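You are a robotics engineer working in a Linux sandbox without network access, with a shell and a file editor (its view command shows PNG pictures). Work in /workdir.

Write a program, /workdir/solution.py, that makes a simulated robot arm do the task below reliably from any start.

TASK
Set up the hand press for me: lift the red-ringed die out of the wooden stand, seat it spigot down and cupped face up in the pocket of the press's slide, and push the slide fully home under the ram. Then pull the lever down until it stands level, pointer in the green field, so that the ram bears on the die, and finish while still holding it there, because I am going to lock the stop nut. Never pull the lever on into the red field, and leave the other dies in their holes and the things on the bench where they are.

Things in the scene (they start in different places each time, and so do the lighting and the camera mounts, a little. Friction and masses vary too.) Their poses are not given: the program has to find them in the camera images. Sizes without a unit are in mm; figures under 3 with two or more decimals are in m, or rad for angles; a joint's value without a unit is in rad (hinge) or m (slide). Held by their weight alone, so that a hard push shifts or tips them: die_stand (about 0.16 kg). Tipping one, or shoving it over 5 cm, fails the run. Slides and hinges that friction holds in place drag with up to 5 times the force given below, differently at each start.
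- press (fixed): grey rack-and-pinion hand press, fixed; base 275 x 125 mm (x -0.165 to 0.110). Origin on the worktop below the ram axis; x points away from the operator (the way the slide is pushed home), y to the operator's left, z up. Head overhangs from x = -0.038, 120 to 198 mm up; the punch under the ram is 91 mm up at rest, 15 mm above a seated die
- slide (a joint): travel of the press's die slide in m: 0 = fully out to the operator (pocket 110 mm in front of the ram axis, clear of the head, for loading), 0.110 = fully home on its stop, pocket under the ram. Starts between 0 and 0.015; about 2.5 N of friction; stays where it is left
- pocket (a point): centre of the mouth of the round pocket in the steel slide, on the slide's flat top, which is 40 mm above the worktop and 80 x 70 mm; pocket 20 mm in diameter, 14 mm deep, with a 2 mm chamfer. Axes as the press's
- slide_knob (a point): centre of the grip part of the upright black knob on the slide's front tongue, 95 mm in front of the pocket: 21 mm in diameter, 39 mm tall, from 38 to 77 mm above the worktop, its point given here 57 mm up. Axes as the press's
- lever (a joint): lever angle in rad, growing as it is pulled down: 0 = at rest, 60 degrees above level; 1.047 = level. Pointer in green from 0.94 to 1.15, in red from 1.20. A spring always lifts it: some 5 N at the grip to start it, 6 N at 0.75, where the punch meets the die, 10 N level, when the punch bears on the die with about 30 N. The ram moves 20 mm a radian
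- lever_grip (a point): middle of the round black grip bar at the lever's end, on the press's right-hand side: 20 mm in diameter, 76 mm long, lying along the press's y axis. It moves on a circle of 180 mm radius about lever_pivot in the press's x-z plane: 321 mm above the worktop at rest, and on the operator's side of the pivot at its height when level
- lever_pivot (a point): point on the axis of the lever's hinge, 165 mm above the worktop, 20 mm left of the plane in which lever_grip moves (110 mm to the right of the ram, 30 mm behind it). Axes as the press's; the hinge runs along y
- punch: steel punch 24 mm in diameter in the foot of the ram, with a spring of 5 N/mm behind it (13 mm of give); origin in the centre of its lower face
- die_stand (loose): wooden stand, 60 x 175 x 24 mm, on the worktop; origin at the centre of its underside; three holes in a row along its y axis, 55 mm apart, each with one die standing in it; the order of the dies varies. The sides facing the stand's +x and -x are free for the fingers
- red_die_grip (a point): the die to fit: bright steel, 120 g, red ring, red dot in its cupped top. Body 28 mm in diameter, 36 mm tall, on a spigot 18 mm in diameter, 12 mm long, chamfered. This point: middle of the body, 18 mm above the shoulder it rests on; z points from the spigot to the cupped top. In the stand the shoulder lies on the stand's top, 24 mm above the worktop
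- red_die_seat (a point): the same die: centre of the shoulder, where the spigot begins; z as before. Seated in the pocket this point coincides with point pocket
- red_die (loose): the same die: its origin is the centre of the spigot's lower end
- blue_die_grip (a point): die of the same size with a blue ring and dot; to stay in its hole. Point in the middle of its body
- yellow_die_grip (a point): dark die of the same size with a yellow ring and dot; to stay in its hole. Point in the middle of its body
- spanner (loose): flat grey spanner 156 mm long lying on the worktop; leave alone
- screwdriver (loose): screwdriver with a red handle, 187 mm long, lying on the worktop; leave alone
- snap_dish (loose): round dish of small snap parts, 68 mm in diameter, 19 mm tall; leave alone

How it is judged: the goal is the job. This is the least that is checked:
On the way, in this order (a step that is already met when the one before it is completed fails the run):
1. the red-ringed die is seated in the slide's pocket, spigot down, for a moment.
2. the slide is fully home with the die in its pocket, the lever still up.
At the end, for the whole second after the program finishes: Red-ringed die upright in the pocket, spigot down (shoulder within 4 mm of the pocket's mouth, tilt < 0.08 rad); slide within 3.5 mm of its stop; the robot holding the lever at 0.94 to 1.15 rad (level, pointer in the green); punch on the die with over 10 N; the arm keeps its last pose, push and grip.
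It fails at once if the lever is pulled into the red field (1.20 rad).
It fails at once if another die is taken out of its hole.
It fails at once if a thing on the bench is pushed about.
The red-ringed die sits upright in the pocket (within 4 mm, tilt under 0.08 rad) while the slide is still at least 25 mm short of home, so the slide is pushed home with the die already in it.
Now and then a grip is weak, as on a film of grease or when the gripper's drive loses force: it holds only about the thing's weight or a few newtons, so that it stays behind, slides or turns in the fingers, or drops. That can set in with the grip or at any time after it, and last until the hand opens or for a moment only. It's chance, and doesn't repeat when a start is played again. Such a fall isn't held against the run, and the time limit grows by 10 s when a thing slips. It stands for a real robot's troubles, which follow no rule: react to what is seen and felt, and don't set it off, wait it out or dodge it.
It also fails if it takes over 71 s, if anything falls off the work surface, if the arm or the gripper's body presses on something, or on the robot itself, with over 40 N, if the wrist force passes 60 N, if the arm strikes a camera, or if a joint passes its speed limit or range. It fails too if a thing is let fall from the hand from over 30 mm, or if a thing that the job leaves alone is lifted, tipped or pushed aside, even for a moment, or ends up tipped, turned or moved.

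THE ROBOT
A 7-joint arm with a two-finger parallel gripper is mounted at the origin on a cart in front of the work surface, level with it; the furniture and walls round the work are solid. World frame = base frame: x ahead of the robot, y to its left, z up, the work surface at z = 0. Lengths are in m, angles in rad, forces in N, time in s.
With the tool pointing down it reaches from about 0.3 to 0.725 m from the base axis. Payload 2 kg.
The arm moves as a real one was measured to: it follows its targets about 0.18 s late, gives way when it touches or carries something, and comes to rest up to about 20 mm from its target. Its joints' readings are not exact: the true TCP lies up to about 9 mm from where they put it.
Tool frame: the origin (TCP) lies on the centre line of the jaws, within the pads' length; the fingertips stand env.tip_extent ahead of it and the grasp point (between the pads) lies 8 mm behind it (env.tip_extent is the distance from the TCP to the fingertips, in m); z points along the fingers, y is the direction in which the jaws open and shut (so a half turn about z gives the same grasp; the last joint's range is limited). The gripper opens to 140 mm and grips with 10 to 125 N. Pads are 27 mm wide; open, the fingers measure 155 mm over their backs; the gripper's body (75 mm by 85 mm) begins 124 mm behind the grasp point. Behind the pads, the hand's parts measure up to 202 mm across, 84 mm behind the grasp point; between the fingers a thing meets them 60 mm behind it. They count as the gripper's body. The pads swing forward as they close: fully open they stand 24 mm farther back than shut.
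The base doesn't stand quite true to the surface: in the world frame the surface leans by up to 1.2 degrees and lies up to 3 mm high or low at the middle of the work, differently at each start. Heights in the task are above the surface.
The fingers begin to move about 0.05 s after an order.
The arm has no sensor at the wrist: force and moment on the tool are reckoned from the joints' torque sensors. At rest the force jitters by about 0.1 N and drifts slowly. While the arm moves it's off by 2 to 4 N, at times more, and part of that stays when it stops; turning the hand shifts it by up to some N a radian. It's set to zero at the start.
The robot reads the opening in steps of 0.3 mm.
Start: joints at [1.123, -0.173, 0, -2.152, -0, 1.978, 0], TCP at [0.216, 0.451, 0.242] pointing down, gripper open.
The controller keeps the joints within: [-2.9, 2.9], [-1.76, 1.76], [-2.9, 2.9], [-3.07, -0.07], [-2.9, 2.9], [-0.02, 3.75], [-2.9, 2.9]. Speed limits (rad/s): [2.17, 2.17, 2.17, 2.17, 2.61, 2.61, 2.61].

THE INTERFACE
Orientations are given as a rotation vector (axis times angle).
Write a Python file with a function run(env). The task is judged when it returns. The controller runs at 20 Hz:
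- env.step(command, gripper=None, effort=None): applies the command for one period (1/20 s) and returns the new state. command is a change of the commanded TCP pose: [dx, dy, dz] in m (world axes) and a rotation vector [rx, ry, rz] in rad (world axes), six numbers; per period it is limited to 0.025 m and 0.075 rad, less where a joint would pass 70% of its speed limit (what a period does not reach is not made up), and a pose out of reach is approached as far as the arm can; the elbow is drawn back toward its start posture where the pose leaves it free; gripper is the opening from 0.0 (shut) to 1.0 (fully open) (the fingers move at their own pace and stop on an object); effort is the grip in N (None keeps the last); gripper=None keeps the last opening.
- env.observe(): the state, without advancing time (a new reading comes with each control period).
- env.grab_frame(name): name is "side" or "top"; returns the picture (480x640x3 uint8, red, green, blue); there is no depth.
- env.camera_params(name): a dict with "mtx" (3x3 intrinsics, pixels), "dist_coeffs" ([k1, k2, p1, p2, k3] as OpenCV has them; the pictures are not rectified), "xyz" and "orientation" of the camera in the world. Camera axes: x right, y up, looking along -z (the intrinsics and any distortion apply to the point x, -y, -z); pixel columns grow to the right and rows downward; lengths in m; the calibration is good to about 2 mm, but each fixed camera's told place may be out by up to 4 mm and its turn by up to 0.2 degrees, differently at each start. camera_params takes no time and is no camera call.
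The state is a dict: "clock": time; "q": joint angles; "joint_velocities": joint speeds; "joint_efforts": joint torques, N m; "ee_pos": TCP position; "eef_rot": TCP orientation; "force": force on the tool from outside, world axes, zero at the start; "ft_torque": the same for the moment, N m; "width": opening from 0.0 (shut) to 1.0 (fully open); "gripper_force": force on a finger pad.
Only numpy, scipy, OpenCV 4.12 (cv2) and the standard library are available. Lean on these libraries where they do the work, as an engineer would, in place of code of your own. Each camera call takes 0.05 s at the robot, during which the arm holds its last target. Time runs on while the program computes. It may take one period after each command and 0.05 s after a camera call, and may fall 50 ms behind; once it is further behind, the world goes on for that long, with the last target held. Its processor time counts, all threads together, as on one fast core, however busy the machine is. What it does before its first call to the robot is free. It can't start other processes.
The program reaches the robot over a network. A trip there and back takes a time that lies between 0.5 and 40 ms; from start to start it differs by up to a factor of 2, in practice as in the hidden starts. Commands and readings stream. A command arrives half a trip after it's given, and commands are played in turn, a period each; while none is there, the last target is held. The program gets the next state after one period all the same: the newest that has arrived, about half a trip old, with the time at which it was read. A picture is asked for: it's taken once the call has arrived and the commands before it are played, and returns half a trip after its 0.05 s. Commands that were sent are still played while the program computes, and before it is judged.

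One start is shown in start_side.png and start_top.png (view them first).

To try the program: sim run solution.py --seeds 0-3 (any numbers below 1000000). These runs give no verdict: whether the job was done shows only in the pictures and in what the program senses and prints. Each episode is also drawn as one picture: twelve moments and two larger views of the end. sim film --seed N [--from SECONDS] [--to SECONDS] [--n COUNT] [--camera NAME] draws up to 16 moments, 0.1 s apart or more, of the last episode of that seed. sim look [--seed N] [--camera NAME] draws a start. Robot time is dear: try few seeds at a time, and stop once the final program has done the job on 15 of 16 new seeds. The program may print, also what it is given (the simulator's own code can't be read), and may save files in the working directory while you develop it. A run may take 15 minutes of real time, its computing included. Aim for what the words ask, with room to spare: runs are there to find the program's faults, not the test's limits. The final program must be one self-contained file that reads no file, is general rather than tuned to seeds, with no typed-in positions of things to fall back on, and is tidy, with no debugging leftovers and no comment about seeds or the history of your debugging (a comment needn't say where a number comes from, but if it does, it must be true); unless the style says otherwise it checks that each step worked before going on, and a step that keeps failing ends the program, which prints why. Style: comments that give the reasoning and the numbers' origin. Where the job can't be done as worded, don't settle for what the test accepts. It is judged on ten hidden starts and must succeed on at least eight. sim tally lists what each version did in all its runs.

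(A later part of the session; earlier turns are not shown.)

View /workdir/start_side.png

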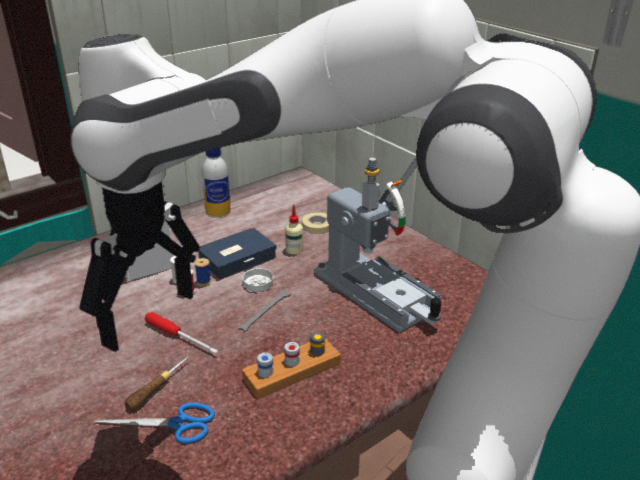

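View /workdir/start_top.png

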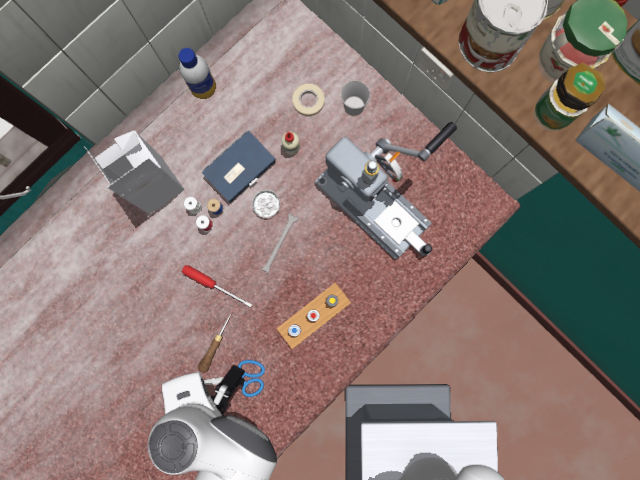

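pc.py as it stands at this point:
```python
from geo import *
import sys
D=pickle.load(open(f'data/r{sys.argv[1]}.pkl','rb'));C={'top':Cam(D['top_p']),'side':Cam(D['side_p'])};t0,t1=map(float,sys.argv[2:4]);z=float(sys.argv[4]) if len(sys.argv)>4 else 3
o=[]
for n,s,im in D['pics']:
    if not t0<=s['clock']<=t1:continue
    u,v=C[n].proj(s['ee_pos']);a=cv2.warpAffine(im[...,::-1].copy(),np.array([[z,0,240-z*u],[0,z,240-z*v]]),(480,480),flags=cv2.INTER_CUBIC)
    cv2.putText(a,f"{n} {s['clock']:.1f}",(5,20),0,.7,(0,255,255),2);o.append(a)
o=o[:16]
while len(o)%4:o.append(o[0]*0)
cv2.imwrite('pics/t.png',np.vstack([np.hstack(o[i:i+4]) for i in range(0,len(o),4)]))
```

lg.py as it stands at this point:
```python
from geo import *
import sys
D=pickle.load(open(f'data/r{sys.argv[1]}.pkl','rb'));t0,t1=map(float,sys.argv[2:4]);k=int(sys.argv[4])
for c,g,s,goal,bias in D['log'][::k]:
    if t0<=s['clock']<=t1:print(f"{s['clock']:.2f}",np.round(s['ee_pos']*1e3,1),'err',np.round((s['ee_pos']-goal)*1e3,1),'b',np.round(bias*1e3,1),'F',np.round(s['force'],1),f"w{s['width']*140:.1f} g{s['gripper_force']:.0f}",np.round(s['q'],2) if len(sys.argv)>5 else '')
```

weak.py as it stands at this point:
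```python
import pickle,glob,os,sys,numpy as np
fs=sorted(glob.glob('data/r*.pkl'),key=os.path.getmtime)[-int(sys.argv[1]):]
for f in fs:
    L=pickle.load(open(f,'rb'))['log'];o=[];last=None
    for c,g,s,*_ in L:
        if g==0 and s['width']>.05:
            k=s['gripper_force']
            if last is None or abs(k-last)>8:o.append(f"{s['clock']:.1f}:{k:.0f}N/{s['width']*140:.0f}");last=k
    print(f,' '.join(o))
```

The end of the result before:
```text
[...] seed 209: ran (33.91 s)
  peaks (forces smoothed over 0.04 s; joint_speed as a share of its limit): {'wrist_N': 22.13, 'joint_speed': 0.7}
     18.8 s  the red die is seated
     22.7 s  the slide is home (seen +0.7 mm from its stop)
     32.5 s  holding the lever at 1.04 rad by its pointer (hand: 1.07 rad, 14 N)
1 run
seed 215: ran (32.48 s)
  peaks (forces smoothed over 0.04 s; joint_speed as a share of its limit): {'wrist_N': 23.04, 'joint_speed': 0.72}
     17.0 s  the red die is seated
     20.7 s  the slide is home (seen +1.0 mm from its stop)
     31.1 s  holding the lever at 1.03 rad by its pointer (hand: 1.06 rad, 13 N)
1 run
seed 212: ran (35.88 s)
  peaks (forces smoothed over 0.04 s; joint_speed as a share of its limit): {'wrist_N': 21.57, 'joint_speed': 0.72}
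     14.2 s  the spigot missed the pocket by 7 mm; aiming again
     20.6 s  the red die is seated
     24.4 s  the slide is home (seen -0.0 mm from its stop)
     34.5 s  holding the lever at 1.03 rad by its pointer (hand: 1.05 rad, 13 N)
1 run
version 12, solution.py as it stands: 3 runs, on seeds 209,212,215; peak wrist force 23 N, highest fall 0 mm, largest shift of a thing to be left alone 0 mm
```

```bash
cd /workdir; cat solution.py wrap.py tail.py > dev.py; sim run dev.py --seeds 212 | grep -v -e drawn -e printed; python3 pc.py 56953 10 16 9; python3 lg.py 56953 5.5 16 4;  python3 weak.py 1
```

View /workdir/pics/t.png

```text
seed 212: ran (22.72 s)
  peaks (forces smoothed over 0.04 s; joint_speed as a share of its limit): {'wrist_N': 6.08, 'joint_speed': 0.72}
    key 56953
    [ 0.0049 -0.0011  0.0075] [1. 1.] [-0.0124  0.0058  0.9999]
     14.6 s  the spigot missed the pocket by 5 mm; aiming again
    [ 0.002  -0.0005  0.0075]
1 run
5.57 [368.7 376.3  91.7] err [-1.3 -2.1 15.5] b [ 4.  -3.1  5.2] F [-0.2 -4.  -0.1] w47.9 g0 
5.77 [368.5 376.6  78.7] err [-1.7 -1.7 16.4] b [ 4.3 -2.7  4.8] F [-1.2 -4.7  1.8] w47.9 g0 
5.97 [369.1 376.7  62.6] err [-1.2 -1.5 11. ] b [ 4.5 -2.5  4.5] F [ 0.2 -4.7  1. ] w47.9 g0 
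6.17 [369.4 376.7  51. ] err [-1.  -1.5  3.4] b [ 4.7 -2.2  4.5] F [ 0.3 -4.3  0.8] w47.9 g0 
6.37 [370.1 377.5  48.2] err [-0.2 -0.7  0.6] b [ 4.9 -1.8  4.6] F [-0.3 -5.5  1. ] w47.9 g0 
6.57 [370.8 378.   48.3] err [ 0.4 -0.2  0.7] b [ 4.9 -1.7  4.5] F [-1.5 -5.9  0.4] w45.6 g0 
6.77 [371.1 378.4  48.7] err [0.7 0.2 1.1] b [ 4.9 -1.7  4.5] F [-1.2 -3.9  1. ] w24.8 g60 
6.97 [371.1 378.3  48.8] err [ 0.  -0.1 -2.1] b [ 4.9 -1.7  4.5] F [-0.9 -3.5 -0. ] w24.8 g60 
7.17 [371.3 378.3  49. ] err [ 0.3 -0.1 -7.1] b [ 4.9 -1.7  4.6] F [-0.7 -4.2 -1.8] w24.8 g59 
7.37 [372.1 378.6  52.6] err [ 1.2  0.2 -9.7] b [ 4.7 -1.7  5.3] F [-0.6 -4.7 -1.1] w24.8 g59 
7.57 [373.1 377.9  60.7] err [ 2.3 -0.6 -5.5] b [ 4.3 -1.7  6. ] F [-1.  -4.7 -0.9] w24.8 g59 
7.77 [373.9 377.8  66.8] err [ 3.1 -0.7 -4.8] b [ 3.7 -1.6  6.2] F [-1.  -5.3  0. ] w24.8 g59 
7.97 [374.4 376.9  70.9] err [  4.   -1.8 -29.1] b [ 2.9 -1.3  6. ] F [-1.7 -5.3 -3. ] w24.8 g59 
8.17 [376.5 376.9  93.8] err [  6.3  -1.9 -23.8] b [ 2.6 -1.2  6.2] F [-0.  -4.6 -2.2] w24.8 g59 
8.37 [375.9 378.3 120.5] err [3.  3.5 2.8] b [ 1.7 -1.1  6.6] F [-2.5 -4.   0.1] w24.8 g59 
8.57 [374.6 376.2 123.1] err [-6.  13.   5.2] b [ 0.4 -1.2  5.2] F [-1.1 -3.2  0.8] w24.8 g59 
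8.77 [378.5 366.5 114. ] err [-14.6  22.1  -4.3] b [ 0.5 -1.5  4.8] F [-1.1 -3.4 -0.1] w24.8 g59 
8.97 [395.9 348.  113.6] err [-13.9  28.8  -5.2] b [ 0.5 -1.9  5.3] F [-0.4 -4.9 -2.1] w24.8 g59 
9.17 [414.8 322.  118.2] err [-15.1  33.1  -1.2] b [ 0.3 -2.1  5.5] F [ 0.3 -3.  -1.1] w24.8 g59 
9.37 [434.5 291.  119.2] err [-18.1  36.2  -0.9] b [ 0.1 -2.2  5.5] F [ 0.2 -3.9 -1.8] w24.8 g59 
9.57 [457.1 255.3 118.3] err [-19.7  36.9  -2.5] b [-0.1 -2.3  5.6] F [-0.1 -1.6 -0.5] w24.8 g59 
9.77 [480.7 217.2 119.1] err [-20.7  35.9  -2.5] b [-0.2 -2.3  5.6] F [ 1.4 -2.8 -0.8] w24.8 g59 
9.97 [504.1 178.2 120.9] err [-21.3  32.9  -1.4] b [-0.3 -2.2  5.7] F [ 2.3 -2.9 -1.1] w24.8 g59 
10.17 [525.1 140.6 121.8] err [-22.4  28.5  -1.2] b [-0.4 -2.1  5.7] F [ 2.  -2.7 -1.5] w24.8 g59 
10.37 [541.  110.6 123.6] err [-25.9  27.7   0. ] b [-0.3 -1.9  5.7] F [ 2.6 -2.1 -0.3] w24.8 g59 
10.57 [552.   90.7 122.9] err [-30.6  31.5  -1.1] b [ 0.2 -2.   5.7] F [ 0.9 -0.6 -2. ] w24.8 g59 
10.77 [568.9  68.5 123.9] err [-25.1  26.4  -0.4] b [ 1.2 -2.6  5.7] F [ 1.5 -2.7 -2.5] w24.8 g59 
10.97 [582.3  48.1 126. ] err [-18.2  15.6   1.4] b [ 2.6 -3.4  5.7] F [ 0.4  0.  -1.1] w24.8 g59 
11.17 [591.7  38.2 127.4] err [-10.3   8.    3.4] b [ 4.5 -4.6  5.2] F [ 1.1 -0.5 -1.8] w24.8 g59 
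11.37 [595.6  33.6 125.2] err [-6.5  3.5 11.7] b [ 6.6 -5.8  4.6] F [ 0.7 -0.8 -1.6] w24.8 g59 
11.57 [595.1  34.8 116.3] err [-7.1  4.7 10.7] b [ 7.8 -6.6  4.3] F [ 1.6 -1.1 -0.3] w24.8 g59 
11.77 [594.   34.  104.9] err [-8.2  3.9 -0.7] b [ 9.5 -7.6  3.8] F [ 0.8 -0.  -0.8] w24.8 g59 
11.97 [597.6  32.8 102. ] err [-4.6  2.8 -3.6] b [11.5 -8.5  4.5] F [ 1.2  0.  -1. ] w24.8 g59 
12.17 [600.4  31.4 103.4] err [-1.7  1.4 -2.2] b [12.6 -9.3  5.5] F [ 1.2  0.3 -1.7] w24.8 g59 
12.45 [602.8  28.  104.5] err [ 0.8 -2.1 -0.7] b [12.7 -9.2  5.9] F [ 1.3  0.3 -1.5] w24.8 g59 
12.65 [602.5  30.3 103.9] err [ 1.9 -0.1  5.3] b [12.6 -8.8  6.3] F [ 0.6  0.1 -0.3] w24.8 g59 
12.85 [600.7  34.5 100.6] err [1.3 3.8 7. ] b [12.5 -9.2  6.3] F [ 1.6 -0.4 -0.8] w24.8 g59 
13.05 [598.4  32.8  94. ] err [-1.   2.1  0.4] b [ 12.5 -10.1   5.8] F [ 1.1 -0.2 -1.4] w24.8 g59 
13.25 [599.1  30.7  92.6] err [-0.3  0.1 -1. ] b [ 12.9 -10.4   6. ] F [ 0.8 -0.5 -0.4] w24.8 g59 
13.45 [599.9  31.5  92.7] err [0.5 0.9 1.6] b [ 12.8 -10.5   6.1] F [ 1.1 -0.3  0.2] w24.8 g59 
13.65 [600.2  32.2  91.8] err [0.7 1.6 5.7] b [ 12.7 -10.8   6.1] F [ 0.3 -0.5  0.4] w24.8 g59 
13.85 [600.3  31.9  87.5] err [0.8 1.4 6.4] b [ 12.4 -11.2   6.1] F [0.8 0.  0.5] w24.8 g59 
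14.05 [600.   31.2  81.9] err [0.4 0.7 5.8] b [ 12.3 -11.5   6.1] F [-0.7 -1.   5. ] w24.8 g60 
14.25 [601.9  31.5  82.2] err [ 2.3  1.  11. ] b [ 11.9 -11.7   6.1] F [ 1.  -0.5  3.4] w24.8 g60 
14.45 [602.   31.6  82. ] err [ 0.   0.  -0.1] b [ 12.9 -10.5   6.1] F [ 0.2 -1.6  8. ] w24.8 g60 
14.73 [603.1  33.7  83. ] err [1.1 2.2 0.6] b [ 12.8 -10.5   6. ] F [ 0.8 -0.2 -1.5] w24.8 g59 
14.93 [603.   33.   82.9] err [ 2.3  2.5 -6.7] b [ 12.5 -11.2   5.8] F [ 0.7  0.2 -1.1] w24.8 g59 
15.13 [603.   29.4  85.8] err [ 3.2 -0.5 -9.2] b [ 12.2 -11.2   6. ] F [ 1.9  0.5 -1. ] w24.8 g59 
15.33 [603.3  29.8  94.2] err [ 3.4 -0.1 -0.8] b [ 11.5 -11.    6.9] F [ 2.5 -0.6 -1.8] w24.8 g59 
15.53 [603.5  30.7  97.9] err [3.7 0.8 2.9] b [ 10.5 -11.1   6.5] F [ 1.1 -1.2 -1.2] w24.8 g59 
15.73 [600.7  31.6  95.3] err [0.9 1.7 0.4] b [  9.7 -11.4   6. ] F [ 2.5  0.2 -1.2] w24.8 g59 
15.93 [599.5  31.7  94.2] err [-0.4  1.8 -0.8] b [  9.6 -12.    6. ] F [ 2.  -0.  -1.7] w24.8 g59 
data/r56953.pkl 6.5:0N/48 6.7:59N/25 19.9:0N/50
```

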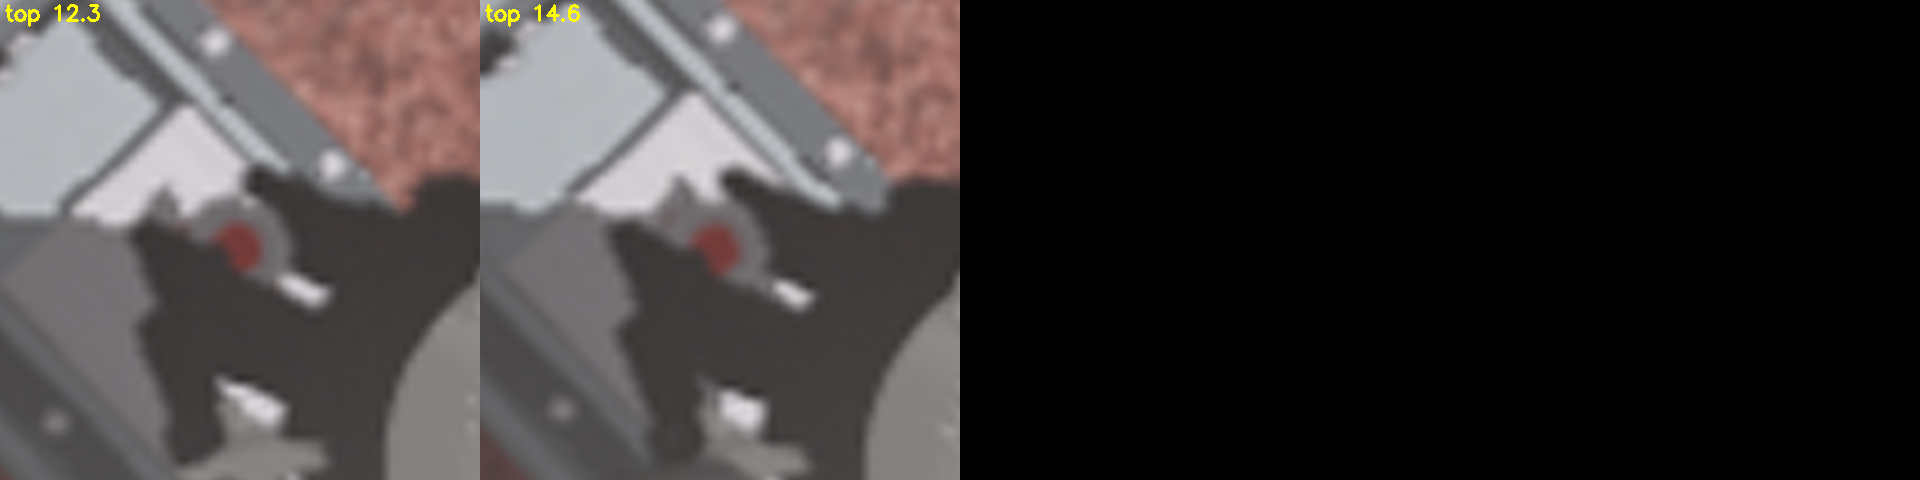

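```bash
cd /workdir && cat solution.py
```

```bash
cd /workdir && sim tally solution.py | tail -30; cat ends.py; cat wrap.py
```

```text
"""Set up the hand press: seat the red die, push the slide home, hold the lever level.

The press and the dies are found in the top picture. Cameras and joint readings are each out by
several mm, far more than the pocket's 1 mm of play, so the last approach is always made by
comparing two things in the same picture: fingertips with die, die with pocket, pointer with dial.
The hand leans over throughout, which lets the top camera look past the wrist at the fingertips.

Lengths are in m, angles in rad, forces in N. Places are in the frame the top camera gives them in;
adding Job.offset turns one into the arm's reading for that place.
"""
import itertools
from collections import deque, namedtuple

import cv2
import numpy as np
from scipy import ndimage, optimize
from scipy.spatial.transform import Rotation as Rot

DT = 0.05
X, Y, Z = np.eye(3)

# From the task's description.
JAW_SPAN, PAD_WIDTH = 0.140, 0.027
POCKET_Z, SLIDE_TRAVEL, KNOB_AHEAD, KNOB_RADIUS = 0.040, 0.110, 0.095, 0.0105
PIVOT = np.array([0.030, -0.130, 0.165])  # on the hinge, in the plane the grip moves in
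LEVER_LENGTH, BAR_DIAMETER, LEVEL, GREEN_MIDDLE = 0.180, 0.020, np.pi / 3, 1.045
STAND_TOP, HOLE_PITCH = 0.024, 0.055
DIE_RADIUS, DIE_BODY, SPIGOT = 0.014, 0.036, 0.012

# Landmarks the description leaves out, measured in the two cameras' pictures. Press frame:
NUT_Z, NUT_RADIUS = 0.284, 0.013  # yellow ring of the stop nut, on the ram's axis
SCREWS = np.array([[x, y, 0.044] for x in (-0.060, -0.105, -0.150) for y in (-0.050, 0.050)])
DIAL_Y, DIAL_RADIUS, POINTER_RADIUS = -0.051, 0.078, 0.083
# and on a die, from its shoulder:
DOT, RING = 0.035, 0.024

# Seen from the fingertips, hand and wrist fill some 15 degrees round the tool's axis: lean by more.
LEAN = np.radians(22)
# Firm enough for the die not to shift when it is pressed into the pocket; steel takes no harm.
DIE_EFFORT = 60
# Enough to stay shut under the lever's 10 N, while the bar can still turn between the pads.
LEVER_EFFORT = 40
# Height of the TCP when pushing: the fingertips meet the knob (38 to 77 mm) about half way up.
PUSH_Z = 0.064

Die = namedtuple("Die", "shoulder axis")  # the axis points from the spigot to the cup
Grasp = namedtuple("Grasp", "p R opening")


class Failure(Exception):
    """The job cannot go on; the text says why."""


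class Setback(Exception):
    """A step went wrong in a way that another try may mend."""


def unit(v):
    return v / np.linalg.norm(v)


def flat(v):
    return v * [1, 1, 0]


def yawed(v, degrees):
    return Rot.from_euler("z", degrees, degrees=True).apply(v)


def turn(start, end):
    """The rotation vector, in world axes, from one orientation to another."""
    return Rot.from_matrix(end @ start.T).as_rotvec()


def frame(z, y):
    """The orientation with this z axis and, as nearly as can be, this y axis."""
    z = unit(z)
    y = unit(y - (y @ z) * z)
    return np.column_stack([np.cross(y, z), y, z])


def ring(radius):
    angles = np.linspace(0, 2 * np.pi, 24, endpoint=False)
    return radius * np.column_stack([np.cos(angles), np.sin(angles), 0 * angles])


def ease(seconds):
    """Progress from 0 to 1, one value a period, starting and ending at rest."""
    n = int(seconds / DT)
    return 0.5 - 0.5 * np.cos(np.pi * np.arange(1, n + 1) / n)


# ---------------------------------------------------------------------------------------- seeing

class Picture:
    """A frame as maps of brightness and of colour; the colours are ratios, so light matters little."""

    def __init__(self, rgb):
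        r, g, b = cv2.split(rgb.astype(np.float32))
        self.value = cv2.max(cv2.max(r, g), b)
        scale = 1 / (self.value + 10)  # the 10 keeps noise in black parts from counting as colour
        self.red = (r - cv2.max(g, b) - np.maximum(g - b, 0)) * scale  # last term: not wood or orange
        self.green = (g - cv2.max(r, b)) * scale
        self.blue = (b - r) * scale
        self.yellow = (cv2.min(r, g) - b) * scale
        self.saturation = (self.value - cv2.min(cv2.min(r, g), b)) * scale

    def log(self):
        return np.log(self.value + 10)

    def spots(self, colour, size=12):
        """Small patches of a colour, as (centre, spread) in pixels. A die's dot is 6 pixels across."""
        level = {"red": 0.28, "green": 0.25, "blue": 0.3, "yellow": 0.5}[colour]  # about half the paint's
        strength = getattr(self, colour)
        if colour == "red":  # in shadow the paint is hardly redder than the worktop: go by contrast
            disc = cv2.getStructuringElement(cv2.MORPH_ELLIPSE, (11, 11))
            strength = cv2.morphologyEx(strength, cv2.MORPH_TOPHAT, disc)
        _, labels, stats, _ = cv2.connectedComponentsWithStats((strength > level).astype(np.uint8))
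        found = []
        for i in np.flatnonzero((stats[:, 4] >= 8) & (stats[:, 2:4].max(1) <= size)):
            x, y, w, h, _ = stats[i]
            pixels = np.argwhere(labels[y:y + h, x:x + w] == i)[:, ::-1] + [x, y]
            weights = strength[pixels[:, 1], pixels[:, 0]] - 0.8 * level
            found.append((np.average(pixels, axis=0, weights=weights), np.cov(pixels.T)))
        return found

    def spot_near(self, colour, expected):
        """The centre of the spot nearest to a pixel, or None if there is none within about 22 mm."""
        near = [uv for uv, _ in self.spots(colour) if np.linalg.norm(uv - expected) < 11]
        return min(near, key=lambda uv: np.linalg.norm(uv - expected), default=None)


class Camera:
    def __init__(self, env, name):
        params = env.camera_params(name)
        self.env, self.name = env, name
        self.K = np.array(params["mtx"], float)
        self.dist = np.array(params["dist_coeffs"], float)
        self.pos = np.array(params["xyz"], float)
        self.R = Rot.from_rotvec(params["orientation"]).as_matrix() @ np.diag([1.0, -1.0, -1.0])

    def look(self):
        return Picture(self.env.grab_frame(self.name))

    def project(self, points):
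        local = (np.asarray(points, float) - self.pos) @ self.R
        uv, _ = cv2.projectPoints(local.reshape(-1, 1, 3), np.zeros(3), np.zeros(3), self.K, self.dist)
        return uv.reshape(local.shape[:-1] + (2,))

    def at_height(self, uv, z):
        xy = cv2.undistortPoints(np.array(uv, float).reshape(1, 1, 2), self.K, self.dist).ravel()
        ray = self.R @ np.append(xy, 1.0)
        return self.pos + ray * (z - self.pos[2]) / ray[2]

    def sample(self, image, points, shift=0):
        uv = self.project(points) + shift
        return ndimage.map_coordinates(image, [uv[..., 1], uv[..., 0]], order=1, mode="nearest")

    def jacobian(self, point):
        """Pixels moved per m."""
        return (self.project(point + 0.001 * np.eye(3)) - self.project(point)).T / 0.001

    def dies_shift(self, dots, colours):
        """How many pixels upright dies with their dots here are off in a slanting view; None if unclear.

        Dot and ring are alike in colour and only 8 pixels apart, so the whole pattern is matched:
        paint on the dot and on the ring's near side, bare steel on the rim between and below the ring.
        """
        picture = self.look()
        steps = np.arange(-10, 10.1, 0.5)
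        shifts = np.array(list(itertools.product(steps, steps)))
        score = np.zeros(len(shifts))
        for dot, colour in zip(dots, colours):
            near = ring(DIE_RADIUS)[ring(1) @ unit(flat(self.pos - dot)) > 0.6]
            parts = [ring(0.004), near + (RING - DOT) * Z, ring(0.0115), near + (RING - DOT - 0.009) * Z]
            paint, band, rim, body = (self.sample(getattr(picture, colour), dot + part, shifts[:, None]).mean(1)
                                      for part in parts)
            score += (paint + band - rim - body) / 2 / len(dots)
        return shifts[score > score.max() - 0.02].mean(0) if score.max() > 0.25 else None  # dies: 0.4 to 0.7

    def finger_shift(self, tcp, R, gap, tip, known):
        """How many pixels, beyond a known shift, the black fingertips are off; None if unclear."""
        zoom, half, reach = 4, 32, 10  # quarter pixels; a template 64 wide; a search of about 20 mm
        corner = self.project(tcp).astype(int) - half
        shape, near_tips = np.zeros((2, 2 * half * zoom, 2 * half * zoom), np.uint8)
        # A finger as the pictures show it: 65 mm long, 6 mm thick at the tip and 11 mm at the root.
        inner = gap / 2 + 0.001
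        profile = [(inner, tip), (inner + 0.006, tip), (inner, tip - 0.065), (inner + 0.011, tip - 0.065)]
        for side in (-1, 1):
            finger = np.array([[x * PAD_WIDTH, side * y, z] for x in (-0.5, 0.5) for y, z in profile])
            outline = (self.project(tcp + finger @ R.T) - corner + 0.5) * zoom - 0.5
            cv2.fillConvexPoly(shape, cv2.convexHull(np.round(outline).astype(np.int32)), 1)
            end = (self.project(tcp + R @ [0, side * inner, tip]) - corner + 0.5) * zoom
            cv2.circle(near_tips, tuple(int(c) for c in end), 10 * zoom, 1, -1)
        # Look for black just inside the outline and none just outside it; a perfect match gives 1.
        kernel = cv2.getStructuringElement(cv2.MORPH_ELLIPSE, (4 * zoom + 1,) * 2)
        inside = (shape - cv2.erode(shape, kernel)) * near_tips
        outside = (cv2.dilate(shape, kernel) - shape) * near_tips
        template = (inside / inside.sum() - outside / outside.sum()).astype(np.float32)
        patch = cv2.getRectSubPix(self.look().value, (2 * (half + reach),) * 2, tuple(corner + half - 0.5 + known))
        patch = cv2.resize(patch, None, fx=zoom, fy=zoom, interpolation=cv2.INTER_LINEAR)
        black = np.clip((np.percentile(patch, 3) + 45 - patch) / 30, 0, 1).astype(np.float32)
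        _, match, _, best = cv2.minMaxLoc(cv2.matchTemplate(black, template, cv2.TM_CCORR))
        return np.array(best) / zoom - reach if match > 0.4 else None


def agreement(contrast):
    """Mean of square roots over the last axis: many faint clues outweigh one shadow's hard edge."""
    return np.sqrt(np.maximum(contrast, 0)).mean(-1)


class Press:
    """The press's pose and its slide's travel, found in a top picture."""

    def __init__(self, top, picture):
        self.top = top
        nut, yaw = self._find_nut_and_heading(picture)
        centre, yaw = self._fit_screws(picture, flat(nut), yaw)
        # The nut stands 240 mm above the rails, so where it appears tells how the worktop leans.
        level, middle = Rot.from_euler("z", yaw).as_matrix(), SCREWS.mean(0)
        self.R = frame(nut - (centre - level @ flat(middle)), level[:, 1])
        self.ahead, self.left, self.up = self.R.T
        self.origin = centre - self.R @ middle
        self.slide = self._fit_pocket(picture)

    def point(self, local):
        return self.origin + np.asarray(local) @ self.R.T

    def local(self, points):
        return (points - self.origin) @ self.R

    def pocket(self):
        return self.point([self.slide - SLIDE_TRAVEL, 0, POCKET_Z])

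    def on_lever(self, angle, radius=LEVER_LENGTH, y=PIVOT[1]):
        rise = LEVEL - np.asarray(angle)
        local = np.broadcast_arrays(PIVOT[0] - radius * np.cos(rise), y, PIVOT[2] + radius * np.sin(rise))
        return self.point(np.stack(local, -1))

    def above_bench(self, uv, height):
        """The point of the top picture's pixel that lies at this height above the leaning worktop."""
        rough = self.top.at_height(uv, height)
        return self.top.at_height(uv, 2 * height - self.local(rough)[2])

    def follow_knob(self, picture):
        """Read the slide's travel off the black knob, which shows even when the pocket is filled."""
        travels = np.arange(-0.004, SLIDE_TRAVEL + 0.008, 0.00025)
        knobs = self.point(np.outer(travels - SLIDE_TRAVEL - KNOB_AHEAD, X) + 0.064 * Z)[:, None]
        log = picture.log()
        score = agreement(self.top.sample(log, knobs + ring(0.015)) - self.top.sample(log, knobs + ring(0.008)))
        if score.max() < 0.45:  # the knob scores 0.65 or more
            raise Setback("the slide's knob is not to be seen")
        self.slide = travels[score.argmax()]

    def _find_nut_and_heading(self, picture):
        """Of the best yellow rings, take the one with a black grip bar and a grey base in their places."""
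        top = self.top
        radius = top.K[0, 0] * NUT_RADIUS / (top.pos[2] - NUT_Z)
        r = np.hypot(*np.mgrid[-12:13, -12:13])
        on, off = np.abs(r - radius) < 1, (np.abs(r - radius) > 2) & (r < radius + 4.5)
        yellow = np.clip((picture.yellow - 0.1) / 0.2, 0, 1)
        match = cv2.filter2D(yellow, -1, on / on.sum() - 2 * off / off.sum())
        bar = np.array([[-0.06, y, 0.321] for y in np.linspace(-0.10, -0.16, 5)])
        base = np.array([[x, y, 0.04] for x in np.linspace(-0.15, -0.06, 4) for y in (-0.045, 0, 0.045)])
        bench = np.array([[x, y, 0.0] for x in (-0.15, -0.12) for y in (-0.09, 0.08)])
        yaws = np.radians(np.arange(0, 360, 2))
        turns = Rot.from_euler("z", -yaws).as_matrix()
        candidates = []
        for _ in range(3):
            _, peak, _, uv = cv2.minMaxLoc(match)
            cv2.circle(match, uv, 10, -1.0, -1)
            foot = flat(top.at_height(uv, NUT_Z))
            score = ((top.sample(picture.value, foot + bar @ turns) < 100).mean(1)
                     + (top.sample(picture.saturation, foot + base @ turns) < 0.15).mean(1)
                     + (top.sample(picture.saturation, foot + bench @ turns) > 0.15).mean(1))
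            score = ndimage.uniform_filter1d(score, 3, mode="wrap") + 2 * peak
            candidates.append((score.max(), uv, yaws[score.argmax()]))
        score, uv, yaw = max(candidates)
        if score < 3.2:  # the press scores about 4, other yellow things under 3
            raise Failure("the press is not to be seen in the top picture")
        steps = np.linspace(-0.002, 0.002, 21)
        nuts = top.at_height(uv, NUT_Z) + np.array(list(itertools.product(steps, steps, [0])))
        return nuts[top.sample(picture.yellow, nuts[:, None] + ring(NUT_RADIUS)).mean(1).argmax()], yaw

    def _fit_screws(self, picture, foot, yaw):
        """Centre and heading of the six bright screws on the rails, by ever finer searches."""
        log = picture.log()
        specks = cv2.GaussianBlur(log, (0, 0), 0.7) - cv2.GaussianBlur(log, (0, 0), 1.6)
        middle = SCREWS.mean(0)
        centre = foot + Rot.from_euler("z", yaw).apply(middle)
        for reach, swing, n in ((0.012, 0.09, 15), (0.002, 0.015, 9), (0.0005, 0.004, 5)):
            steps = np.linspace(-1, 1, n)
            shifts = reach * np.array(list(itertools.product(steps, steps, [0])))
            turns = Rot.from_euler("z", -yaw - swing * steps).as_matrix()
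            score = agreement(self.top.sample(specks, centre + shifts[:, None, None] + (SCREWS - middle) @ turns))
            i, j = np.unravel_index(score.argmax(), score.shape)
            centre, yaw = centre + shifts[i], yaw + swing * steps[j]
        if score.max() < 0.28:  # a true fit scores 0.4 to 0.5
< truncated lines 299-700 >
...         die = self.lay_in_the_open(die)
            grasp = self.lying_grasp(die)
            if grasp is None:
                raise Setback("the die has rolled away from where it was laid")
        self.take(grasp, 2 * DIE_RADIUS, feel_floor=not standing)
        # The jaws centre the die between them; across the pads it stays as it was.
        self.axis_in_hand = unit(arm.R.T @ die.axis * [1, 0, 1])
        self.dot_in_hand = arm.R.T @ (die.shoulder + DOT * die.axis + self.offset - arm.p) * [1, 0, 1]
        # Slowly until the spigot is out: a quick start swerves by more than its play and drags the stand.
        arm.move(arm.goal + (SPIGOT + 0.006) * up, speed=0.03, check=self.check_held)
        # With the TCP at 115 mm the spigot passes 20 mm over the other dies.
        rise = max(0.115 - self.press.local(arm.goal - self.offset)[2], 0.02)
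        arm.move(arm.goal + rise * up, speed=0.15, check=self.check_held)

    def standing_grasp(self, die):
        """Jaws across the stand's row if there is room. 21 mm up, the fingertips clear the stand by 6."""
        first = self.bench.row
        for heading in [first] + [yawed(self.press.ahead, a) for a in (0, -30, 30, -60, 60, -90)]:
            for opening in (0.048, 0.040):  # less than the stand's 60 mm, so that it cannot be gripped
                grasp = Grasp(die.shoulder + 0.021 * die.axis, self.leaning(heading, LEAN), opening)
                if self.feasible(grasp):
                    return grasp
        raise Failure("there is no room for the fingers round the red die")

    def lying_grasp(self, die):
        """Fingers at 45 degrees toward the spigot: then they are at 45 degrees when it stands, too."""
        # The fingertips' lower corners are 17 mm below the TCP; this keeps them 2.5 mm off the floor,
        # and 6 mm off the slide once the die is seated.
        p = die.shoulder + 0.023 * die.axis + (0.020 - DIE_RADIUS) * self.press.up
        grasps = (Grasp(p, self.leaning(-die.axis, np.pi / 4, flip), 0.046) for flip in (-1, 1))
        return next(filter(self.feasible, grasps), None)

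    def plan_to_lay(self, die):
        """A grasp for a lying die, its width, a place between stand and press, and the hand's pose there."""
        press, up = self.press, self.press.up
        middle = (self.bench.centre + 0.0875 * self.bench.row + press.point([-0.11, 0.0625, 0])) / 2
        middle = middle + (DIE_RADIUS - press.local(middle)[2]) * up
        # The spigot toward the far side, so that the hand can lean toward the robot to take it again.
        places = [Die(middle + ahead * press.ahead, unit(np.cross(up, yawed(press.left, angle))))
                  for ahead in (0, 0.025) for angle in (30, -40, 50, -60)]
        places = list(filter(self.lying_grasp, places))
        # Take it across the body, or end to end if its side lies against something.
        ways = [(0.016, 0, 2 * DIE_RADIUS), (0.012, 90, DIE_BODY + SPIGOT)]
        for (along, angle, width), lean, flip in itertools.product(ways, (0, 0.35, -0.35, 0.75, -0.75), (1, -1)):
            reach = self.tip * np.cos(lean) + PAD_WIDTH / 2 * np.sin(abs(lean))  # of the tips below the TCP
            grasp = Grasp(die.shoulder + along * die.axis + (reach + 0.0025 - DIE_RADIUS) * up,
                          self.leaning(yawed(die.axis, angle), lean, flip), width + 0.014)
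            for place in places if self.feasible(grasp) else []:
                carry = frame(up, place.axis) @ frame(up, die.axis).T
                down = Grasp(place.shoulder + carry @ (grasp.p - die.shoulder), carry @ grasp.R, grasp.opening)
                if self.feasible(down):
                    return grasp, width, place, down
        raise Failure("there is no room for the fingers round the fallen red die")

    def lay_in_the_open(self, die):
        """Move a lying die that cannot be stood up from where it is, and find it again."""
        arm, up = self.arm, self.press.up
        grasp, width, place, down = self.plan_to_lay(die)
        self.say("the die lies awkwardly; laying it in the open first")
        self.take(grasp, width, feel_floor=True)
        arm.move(flat(arm.goal) + 0.105 * Z, check=self.check_held)
        arm.swing(flat(down.p + self.offset) + 0.105 * Z, down.R, check=self.check_held)
        arm.move(down.p + 0.012 * up + self.offset, speed=0.15, check=self.check_held)
        arm.settle(0.003, 0.6)
        arm.press_on(-up, 0.02, 4)
        arm.jaws(grasp.opening)
        arm.move(arm.goal + 0.08 * up)
        # It may roll when let go, so look again from where the hand will come down on it.
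        self.hover(self.lying_grasp(place))
        return self.bench.find_red_die(self.top.look())

    def red_dot(self, expected):
        """Where the red dot is, taken to be at the expected height; None if it is not seen there."""
        uv = self.top.look().spot_near("red", self.top.project(expected))
        return None if uv is None else self.top.at_height(uv, expected[2])

    def seat(self):
        """Bring the held die over the pocket, aim by its dot, press it in and let go."""
        arm, press, up = self.arm, self.press, self.press.up
        seated = press.pocket() + DOT * up
        # The hand leans away from the press's head. Turned less from the line to the robot, the wrist
        # would go straight; turned more, it would come between the top camera and the die.
        # A die picked up lying makes the hand lean by 45 degrees, which takes and allows more.
        was_standing = -self.axis_in_hand[2] > np.cos(np.radians(35))
        heading = yawed(flat(seated), 25 if was_standing else 38)
        R = frame(up, np.sign(self.axis_in_hand[0]) * np.cross(heading, up)) @ frame(self.axis_in_hand, Y).T

        def tcp(height):
            return seated + height * up - R @ self.dot_in_hand + self.offset

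        (arm.move if was_standing else arm.swing)(tcp(0.055), R, check=self.check_held)
        arm.move(tcp(0.036), speed=0.06, check=self.check_held)
        arm.settle(0.002)
        expected = arm.p + arm.R @ self.dot_in_hand - self.offset
        dot = self.red_dot(expected)
        if dot is None:
            self.say("the die's dot is not to be seen; aiming by the arm's readings")
        else:
            self.offset = self.offset + expected - dot
        for _ in range(3):
            arm.move(tcp(2 * SPIGOT), speed=0.06, check=self.check_held)
            arm.settle(0.0015, 0.8)
            height = (arm.press_on(-up, 0.04, 5) - tcp(0)) @ up
            self.check_held()
            dot = self.red_dot(seated)
            # Stopping high means that the spigot stands on the slide or that the die has slid down in
            # the fingers. The chamfers catch about 4 mm, so a dot nearer than 3 mm means the latter.
            if dot is None or np.linalg.norm(dot - seated) < (0.005 if height < 0.005 else 0.003):
                break
            self.say(f"the spigot missed the pocket by {1000 * np.linalg.norm(dot - seated):.0f} mm; aiming again")
            standing = self.top.at_height(self.top.project(dot), seated[2] + SPIGOT)
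            self.dot_in_hand = arm.R.T @ (standing + self.offset - arm.p)
        arm.jaws(0.05)
        arm.move(arm.goal + 0.055 * up - 0.02 * press.ahead, speed=0.15)

    def check_seated(self):
        """With the hand out of the way, see that the dot is over the pocket and as low as it should be."""
        picture = self.top.look()
        self.press.follow_knob(picture)  # seating the die may have nudged the slide
        seated = self.press.pocket() + DOT * self.press.up
        uv = picture.spot_near("red", self.top.project(seated))
        if uv is None or np.linalg.norm(self.top.at_height(uv, seated[2]) - seated) > 0.003:
            raise Setback("the die is not in the pocket")
        if self.side_shift is not None:  # a die perched on its spigot shows 5 pixels higher
            shift = self.side.dies_shift([seated], ["red"])
            if shift is not None and self.side_shift[1] - shift[1] > 3:
                raise Setback("the die has not gone down into the pocket")

    # ---- step 2: the slide home

    def go_behind_knob(self):
        """Shut fingers, their 27 mm width across the slide's way, make a flat pusher for the round knob."""
        arm, press = self.arm, self.press
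        R = frame(np.sin(LEAN) * press.ahead - np.cos(LEAN) * press.up, -press.ahead)
        behind = press.slide - SLIDE_TRAVEL - KNOB_AHEAD - 0.04
        arm.swing(press.point([behind, 0, 0.115]) + self.offset, R)
        arm.order_jaws(0, DIE_EFFORT)
        arm.move(press.point([behind, 0, PUSH_Z]) + self.offset, speed=0.12)
        arm.settle(0.003, 0.6)

    def push_slide(self):
        arm, press = self.arm, self.press
        # The leaning fingers touch the knob 10 mm ahead of the TCP.
        home = press.point([-KNOB_AHEAD - KNOB_RADIUS - 0.010, 0, PUSH_Z]) + self.offset
        for force in (15, 20, 25):  # the slide drags with up to 12.5 N
            way = (home - arm.p) @ press.ahead
            arm.press_on(press.ahead, way + 0.01, force, brisk_for=way - 0.025)  # no jolt at the stop
            arm.move(arm.goal - 0.075 * press.ahead + 0.03 * press.up, speed=0.15)
            press.follow_knob(self.top.look())
            short = SLIDE_TRAVEL - press.slide
            if short < 0.0022:  # the knob is found to about 1 mm
                return self.say(f"the slide is home (seen {1000 * short:+.1f} mm from its stop)")
            self.say(f"the slide is {1000 * short:.1f} mm short of home")
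            self.go_behind_knob()
        raise Failure("the slide does not go home")

    # ---- step 3: the lever level

    def lever_pose(self, angle):
        """The hand on the bar, with the upper pad bearing the lever's spring on its face."""
        press = self.press
        lean = np.radians(40 + 15 * angle / LEVEL)
        jaw = np.cos(lean) * press.ahead + np.sin(lean) * press.up
        # 30 degrees off the line from the robot keeps the wrist bent, and off the wall beside the press.
        heading = yawed(flat(press.on_lever(0)), 30)
        R = frame(np.cross(np.cross(Z, heading), jaw), -jaw)
        return press.on_lever(angle) + 0.015 * R[:, 2] + self.offset, R  # bar 26 mm behind the tips

    def felt_angle(self):
        """The lever's angle at which its bar lies midway between the pads, wherever along them."""
        arm = self.arm
        return optimize.minimize_scalar(
            lambda a: ((self.press.on_lever(a) + self.offset - arm.p) @ arm.R[:, 1]) ** 2,
            bounds=(-0.3, 1.5), method="bounded").x

    def sight_dial(self):
        """The pixel shift of the dial's green field in the side picture; None if the arm hides it."""
        expected = self.side.project(self.press.on_lever(GREEN_MIDDLE, DIAL_RADIUS, DIAL_Y))
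        uv = self.side.look().spot_near("green", expected)
        return None if uv is None else uv - expected

    def seen_angle(self, shift):
        """The angle that the orange pointer shows against the green field; None if it is hidden."""
        if shift is None:
            return None
        picture = self.side.look()
        orange = np.float32((picture.yellow > 0.22) & (picture.green < -0.15) & (picture.saturation > 0.6))
        angles = np.arange(0.6, 1.4, 0.01)
        pointers = self.press.on_lever(angles[:, None], POINTER_RADIUS, np.linspace(-0.052, -0.068, 6))
        hits = self.side.sample(orange, pointers, shift).mean(1)
        return hits @ angles / hits.sum() if hits.max() > 0.4 else None

    def lead_lever(self, angle, free):
        """One period with the lever's goal at angle; free is the force reading of the empty hand."""
        p, R = self.lever_pose(angle)
        # Give 1 mm per N to forces along the pads, so that hand and hinge do not fight over the arc.
        # Smoothed over half a second: with the arm's lag, a quicker answer would chatter.
        load = self.arm.felt - free
        self.give += 0.1 * (0.001 * (load - (load @ R[:, 1]) * R[:, 1]) - self.give)
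        self.arm.tick(p + self.give, R)

    def pull_lever(self, free, shift):
        arm = self.arm

        def lead(angle):
            self.lead_lever(angle, free)
            if abs(arm.gap - BAR_DIAMETER) > 0.007:
                raise Setback("the fingers have lost their hold on the lever")
            if np.linalg.norm(arm.felt - free) > 32:
                raise Setback("the lever is blocked")

        # The hand gives way to the spring and so trails its goal: it nears level from above, slowly.
        for u in ease(4.0):
            lead(u * LEVEL)
        goal, last = LEVEL, np.inf
        for _ in range(12):
            for _ in range(10):
                lead(goal)
            felt, seen = self.felt_angle(), self.seen_angle(shift)
            # The pointer decides, unless it is so far from the hand's own account as to be misread.
            by_pointer = seen is not None and abs(seen - felt) < 0.1
            angle = seen if by_pointer else felt
            if abs(angle - LEVEL) < 0.025 and abs(felt - last) < 0.012:
                return self.say(f"holding the lever at {angle:.2f} rad by {'its pointer' if by_pointer else 'feel'}"
                                f" (hand: {felt:.2f} rad, {np.linalg.norm(arm.felt - free):.0f} N)")
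            goal, last = LEVEL + felt - angle, felt
        raise Setback("the lever does not come to rest level")

    def hold_lever(self):
        arm = self.arm
        for _ in range(3):
            p, R = self.lever_pose(0)
            arm.order_jaws(0.065)
            arm.move(p - 0.09 * R[:, 2], R)  # far enough back for the upper finger to pass the bar
            free, free_bias, self.give = arm.felt, arm.bias, np.zeros(3)
            try:
                arm.move(p, speed=0.12)
                arm.settle(0.002, 0.8)
                free, shift = arm.felt, self.sight_dial()
                arm.jaws(0, LEVER_EFFORT)
                return self.pull_lever(free, shift)
            except Setback as why:
                self.say(f"{why}; taking a new hold")
            # Pulling on with gaping jaws would drive the lever into the red when they shut again.
            # So let it up first if it is still between them, and only then open the hand.
            if arm.opening == 0 and arm.gap > BAR_DIAMETER / 2:
                angle = np.clip(self.felt_angle(), 0, LEVEL)
                for u in ease(0.3 + 2 * angle):
                    arm.bias = arm.bias + 0.06 * (free_bias - arm.bias)
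                    self.lead_lever((1 - u) * angle, free)
                arm.relax(free_bias)
                arm.jaws(0.065)
            arm.relax(free_bias)
            arm.move(arm.goal - 0.09 * arm.R[:, 2])
        raise Failure("the lever could not be held level in three tries")


def run(env):
    try:
        job = Job(env)
        job.load_die()
        job.push_slide()
        job.hold_lever()
    except (Failure, Setback) as why:
        print(f"Stopped: {why}")
```

```text
versions 1-1: 6 runs
version 2, exp.py: 1 runs, on seeds 0; peak wrist force 3 N, highest fall 0 mm, largest shift of a thing to be left alone 0 mm
version 3, dev.py: 2 runs, on seeds 0-1; peak wrist force 49 N, highest fall 0 mm, largest shift of a thing to be left alone 2 mm
version 4, dev.py: 4 runs, on seeds 1-4; peak wrist force 30 N, highest fall 0 mm, largest shift of a thing to be left alone 4 mm
version 5, dev.py: 8 runs, on seeds 10-17; peak wrist force 8 N, highest fall 65 mm, largest shift of a thing to be left alone 4 mm
version 6, dev.py: 4 runs, on seeds 20-23; peak wrist force 22 N, highest fall 65 mm, largest shift of a thing to be left alone 4 mm
version 7, dev.py: 3 runs, on seeds 30-32; peak wrist force 27 N, highest fall 0 mm, largest shift of a thing to be left alone 3 mm
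version 8, cap.py: 36 runs, on seeds 100-135; peak wrist force 0 N, highest fall 0 mm, largest shift of a thing to be left alone 0 mm
version 9, solution.py: 16 runs, on seeds 200-215; peak wrist force 24 N, highest fall 2 mm, largest shift of a thing to be left alone 386 mm
version 10, dev.py: 4 runs, on seeds 23-26; peak wrist force 21 N, highest fall 48 mm, largest shift of a thing to be left alone 14 mm
version 11, dev.py: 3 runs, on seeds 209,212,215; peak wrist force 17 N, highest fall 3 mm, largest shift of a thing to be left alone 4 mm
version 12, solution.py as it stands: 3 runs, on seeds 209,212,215; peak wrist force 23 N, highest fall 0 mm, largest shift of a thing to be left alone 0 mm
version 13, dev.py: 1 runs, on seeds 212; peak wrist force 6 N, highest fall 0 mm, largest shift of a thing to be left alone 0 mm
import cv2,glob,sys,numpy as np,os
o=[]
for s in range(int(sys.argv[1]),int(sys.argv[2])+1):
    im=cv2.imread(sorted(glob.glob(f'pics/film_*_{s}.png'),key=os.path.getmtime)[-1])[675:]
    im=(255*(im/255)**.7).astype('u1')
    a=np.hstack([cv2.resize(im[100:350,160:480],(500,420),interpolation=cv2.INTER_CUBIC),cv2.resize(im[140:320,880:1040],(420,420),interpolation=cv2.INTER_CUBIC)]);cv2.putText(a,str(s),(5,25),0,.8,(0,255,255),2);o.append(a)
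cv2.imwrite('pics/t.png',np.vstack([np.hstack(o[i:i+2]) for i in range(0,len(o),2)]))


_run = run
class _Env:
    def __init__(s, env): s.e=env; s.tip_extent=env.tip_extent; s.log=[]; s.pics=[]; s.last=env.observe()
    def observe(s): return s.e.observe()
    def camera_params(s,n): return s.e.camera_params(n)
    def step(s,c,gripper=None,effort=None):
        s.last=s.e.step(c,gripper,effort); s.log.append((np.array(c),gripper,s.last,_J[0].goal,_J[0].bias[:3])); return s.last
    def grab_frame(s,n):
        im=s.e.grab_frame(n); s.pics.append((n,s.last,im)); return im
_J=[]
_ai=Arm.__init__
def _init(self,env): _J.clear(); _J.append(self); _ai(self,env)
Arm.__init__=_init
def run(env):
    import pickle
    np.set_printoptions(precision=4,suppress=True)
    e=_Env(env); k=int(abs(env.camera_params('top')['xyz'][0])*1e7)%100000
    print('key',k)
    try: _run(e)
    finally:
        e.grab_frame('top');e.grab_frame('side')
        pickle.dump(dict(log=e.log,pics=e.pics,top_p=env.camera_params('top'),side_p=env.camera_params('side')),open(f'/workdir/data/r{k}.pkl','wb'))
```

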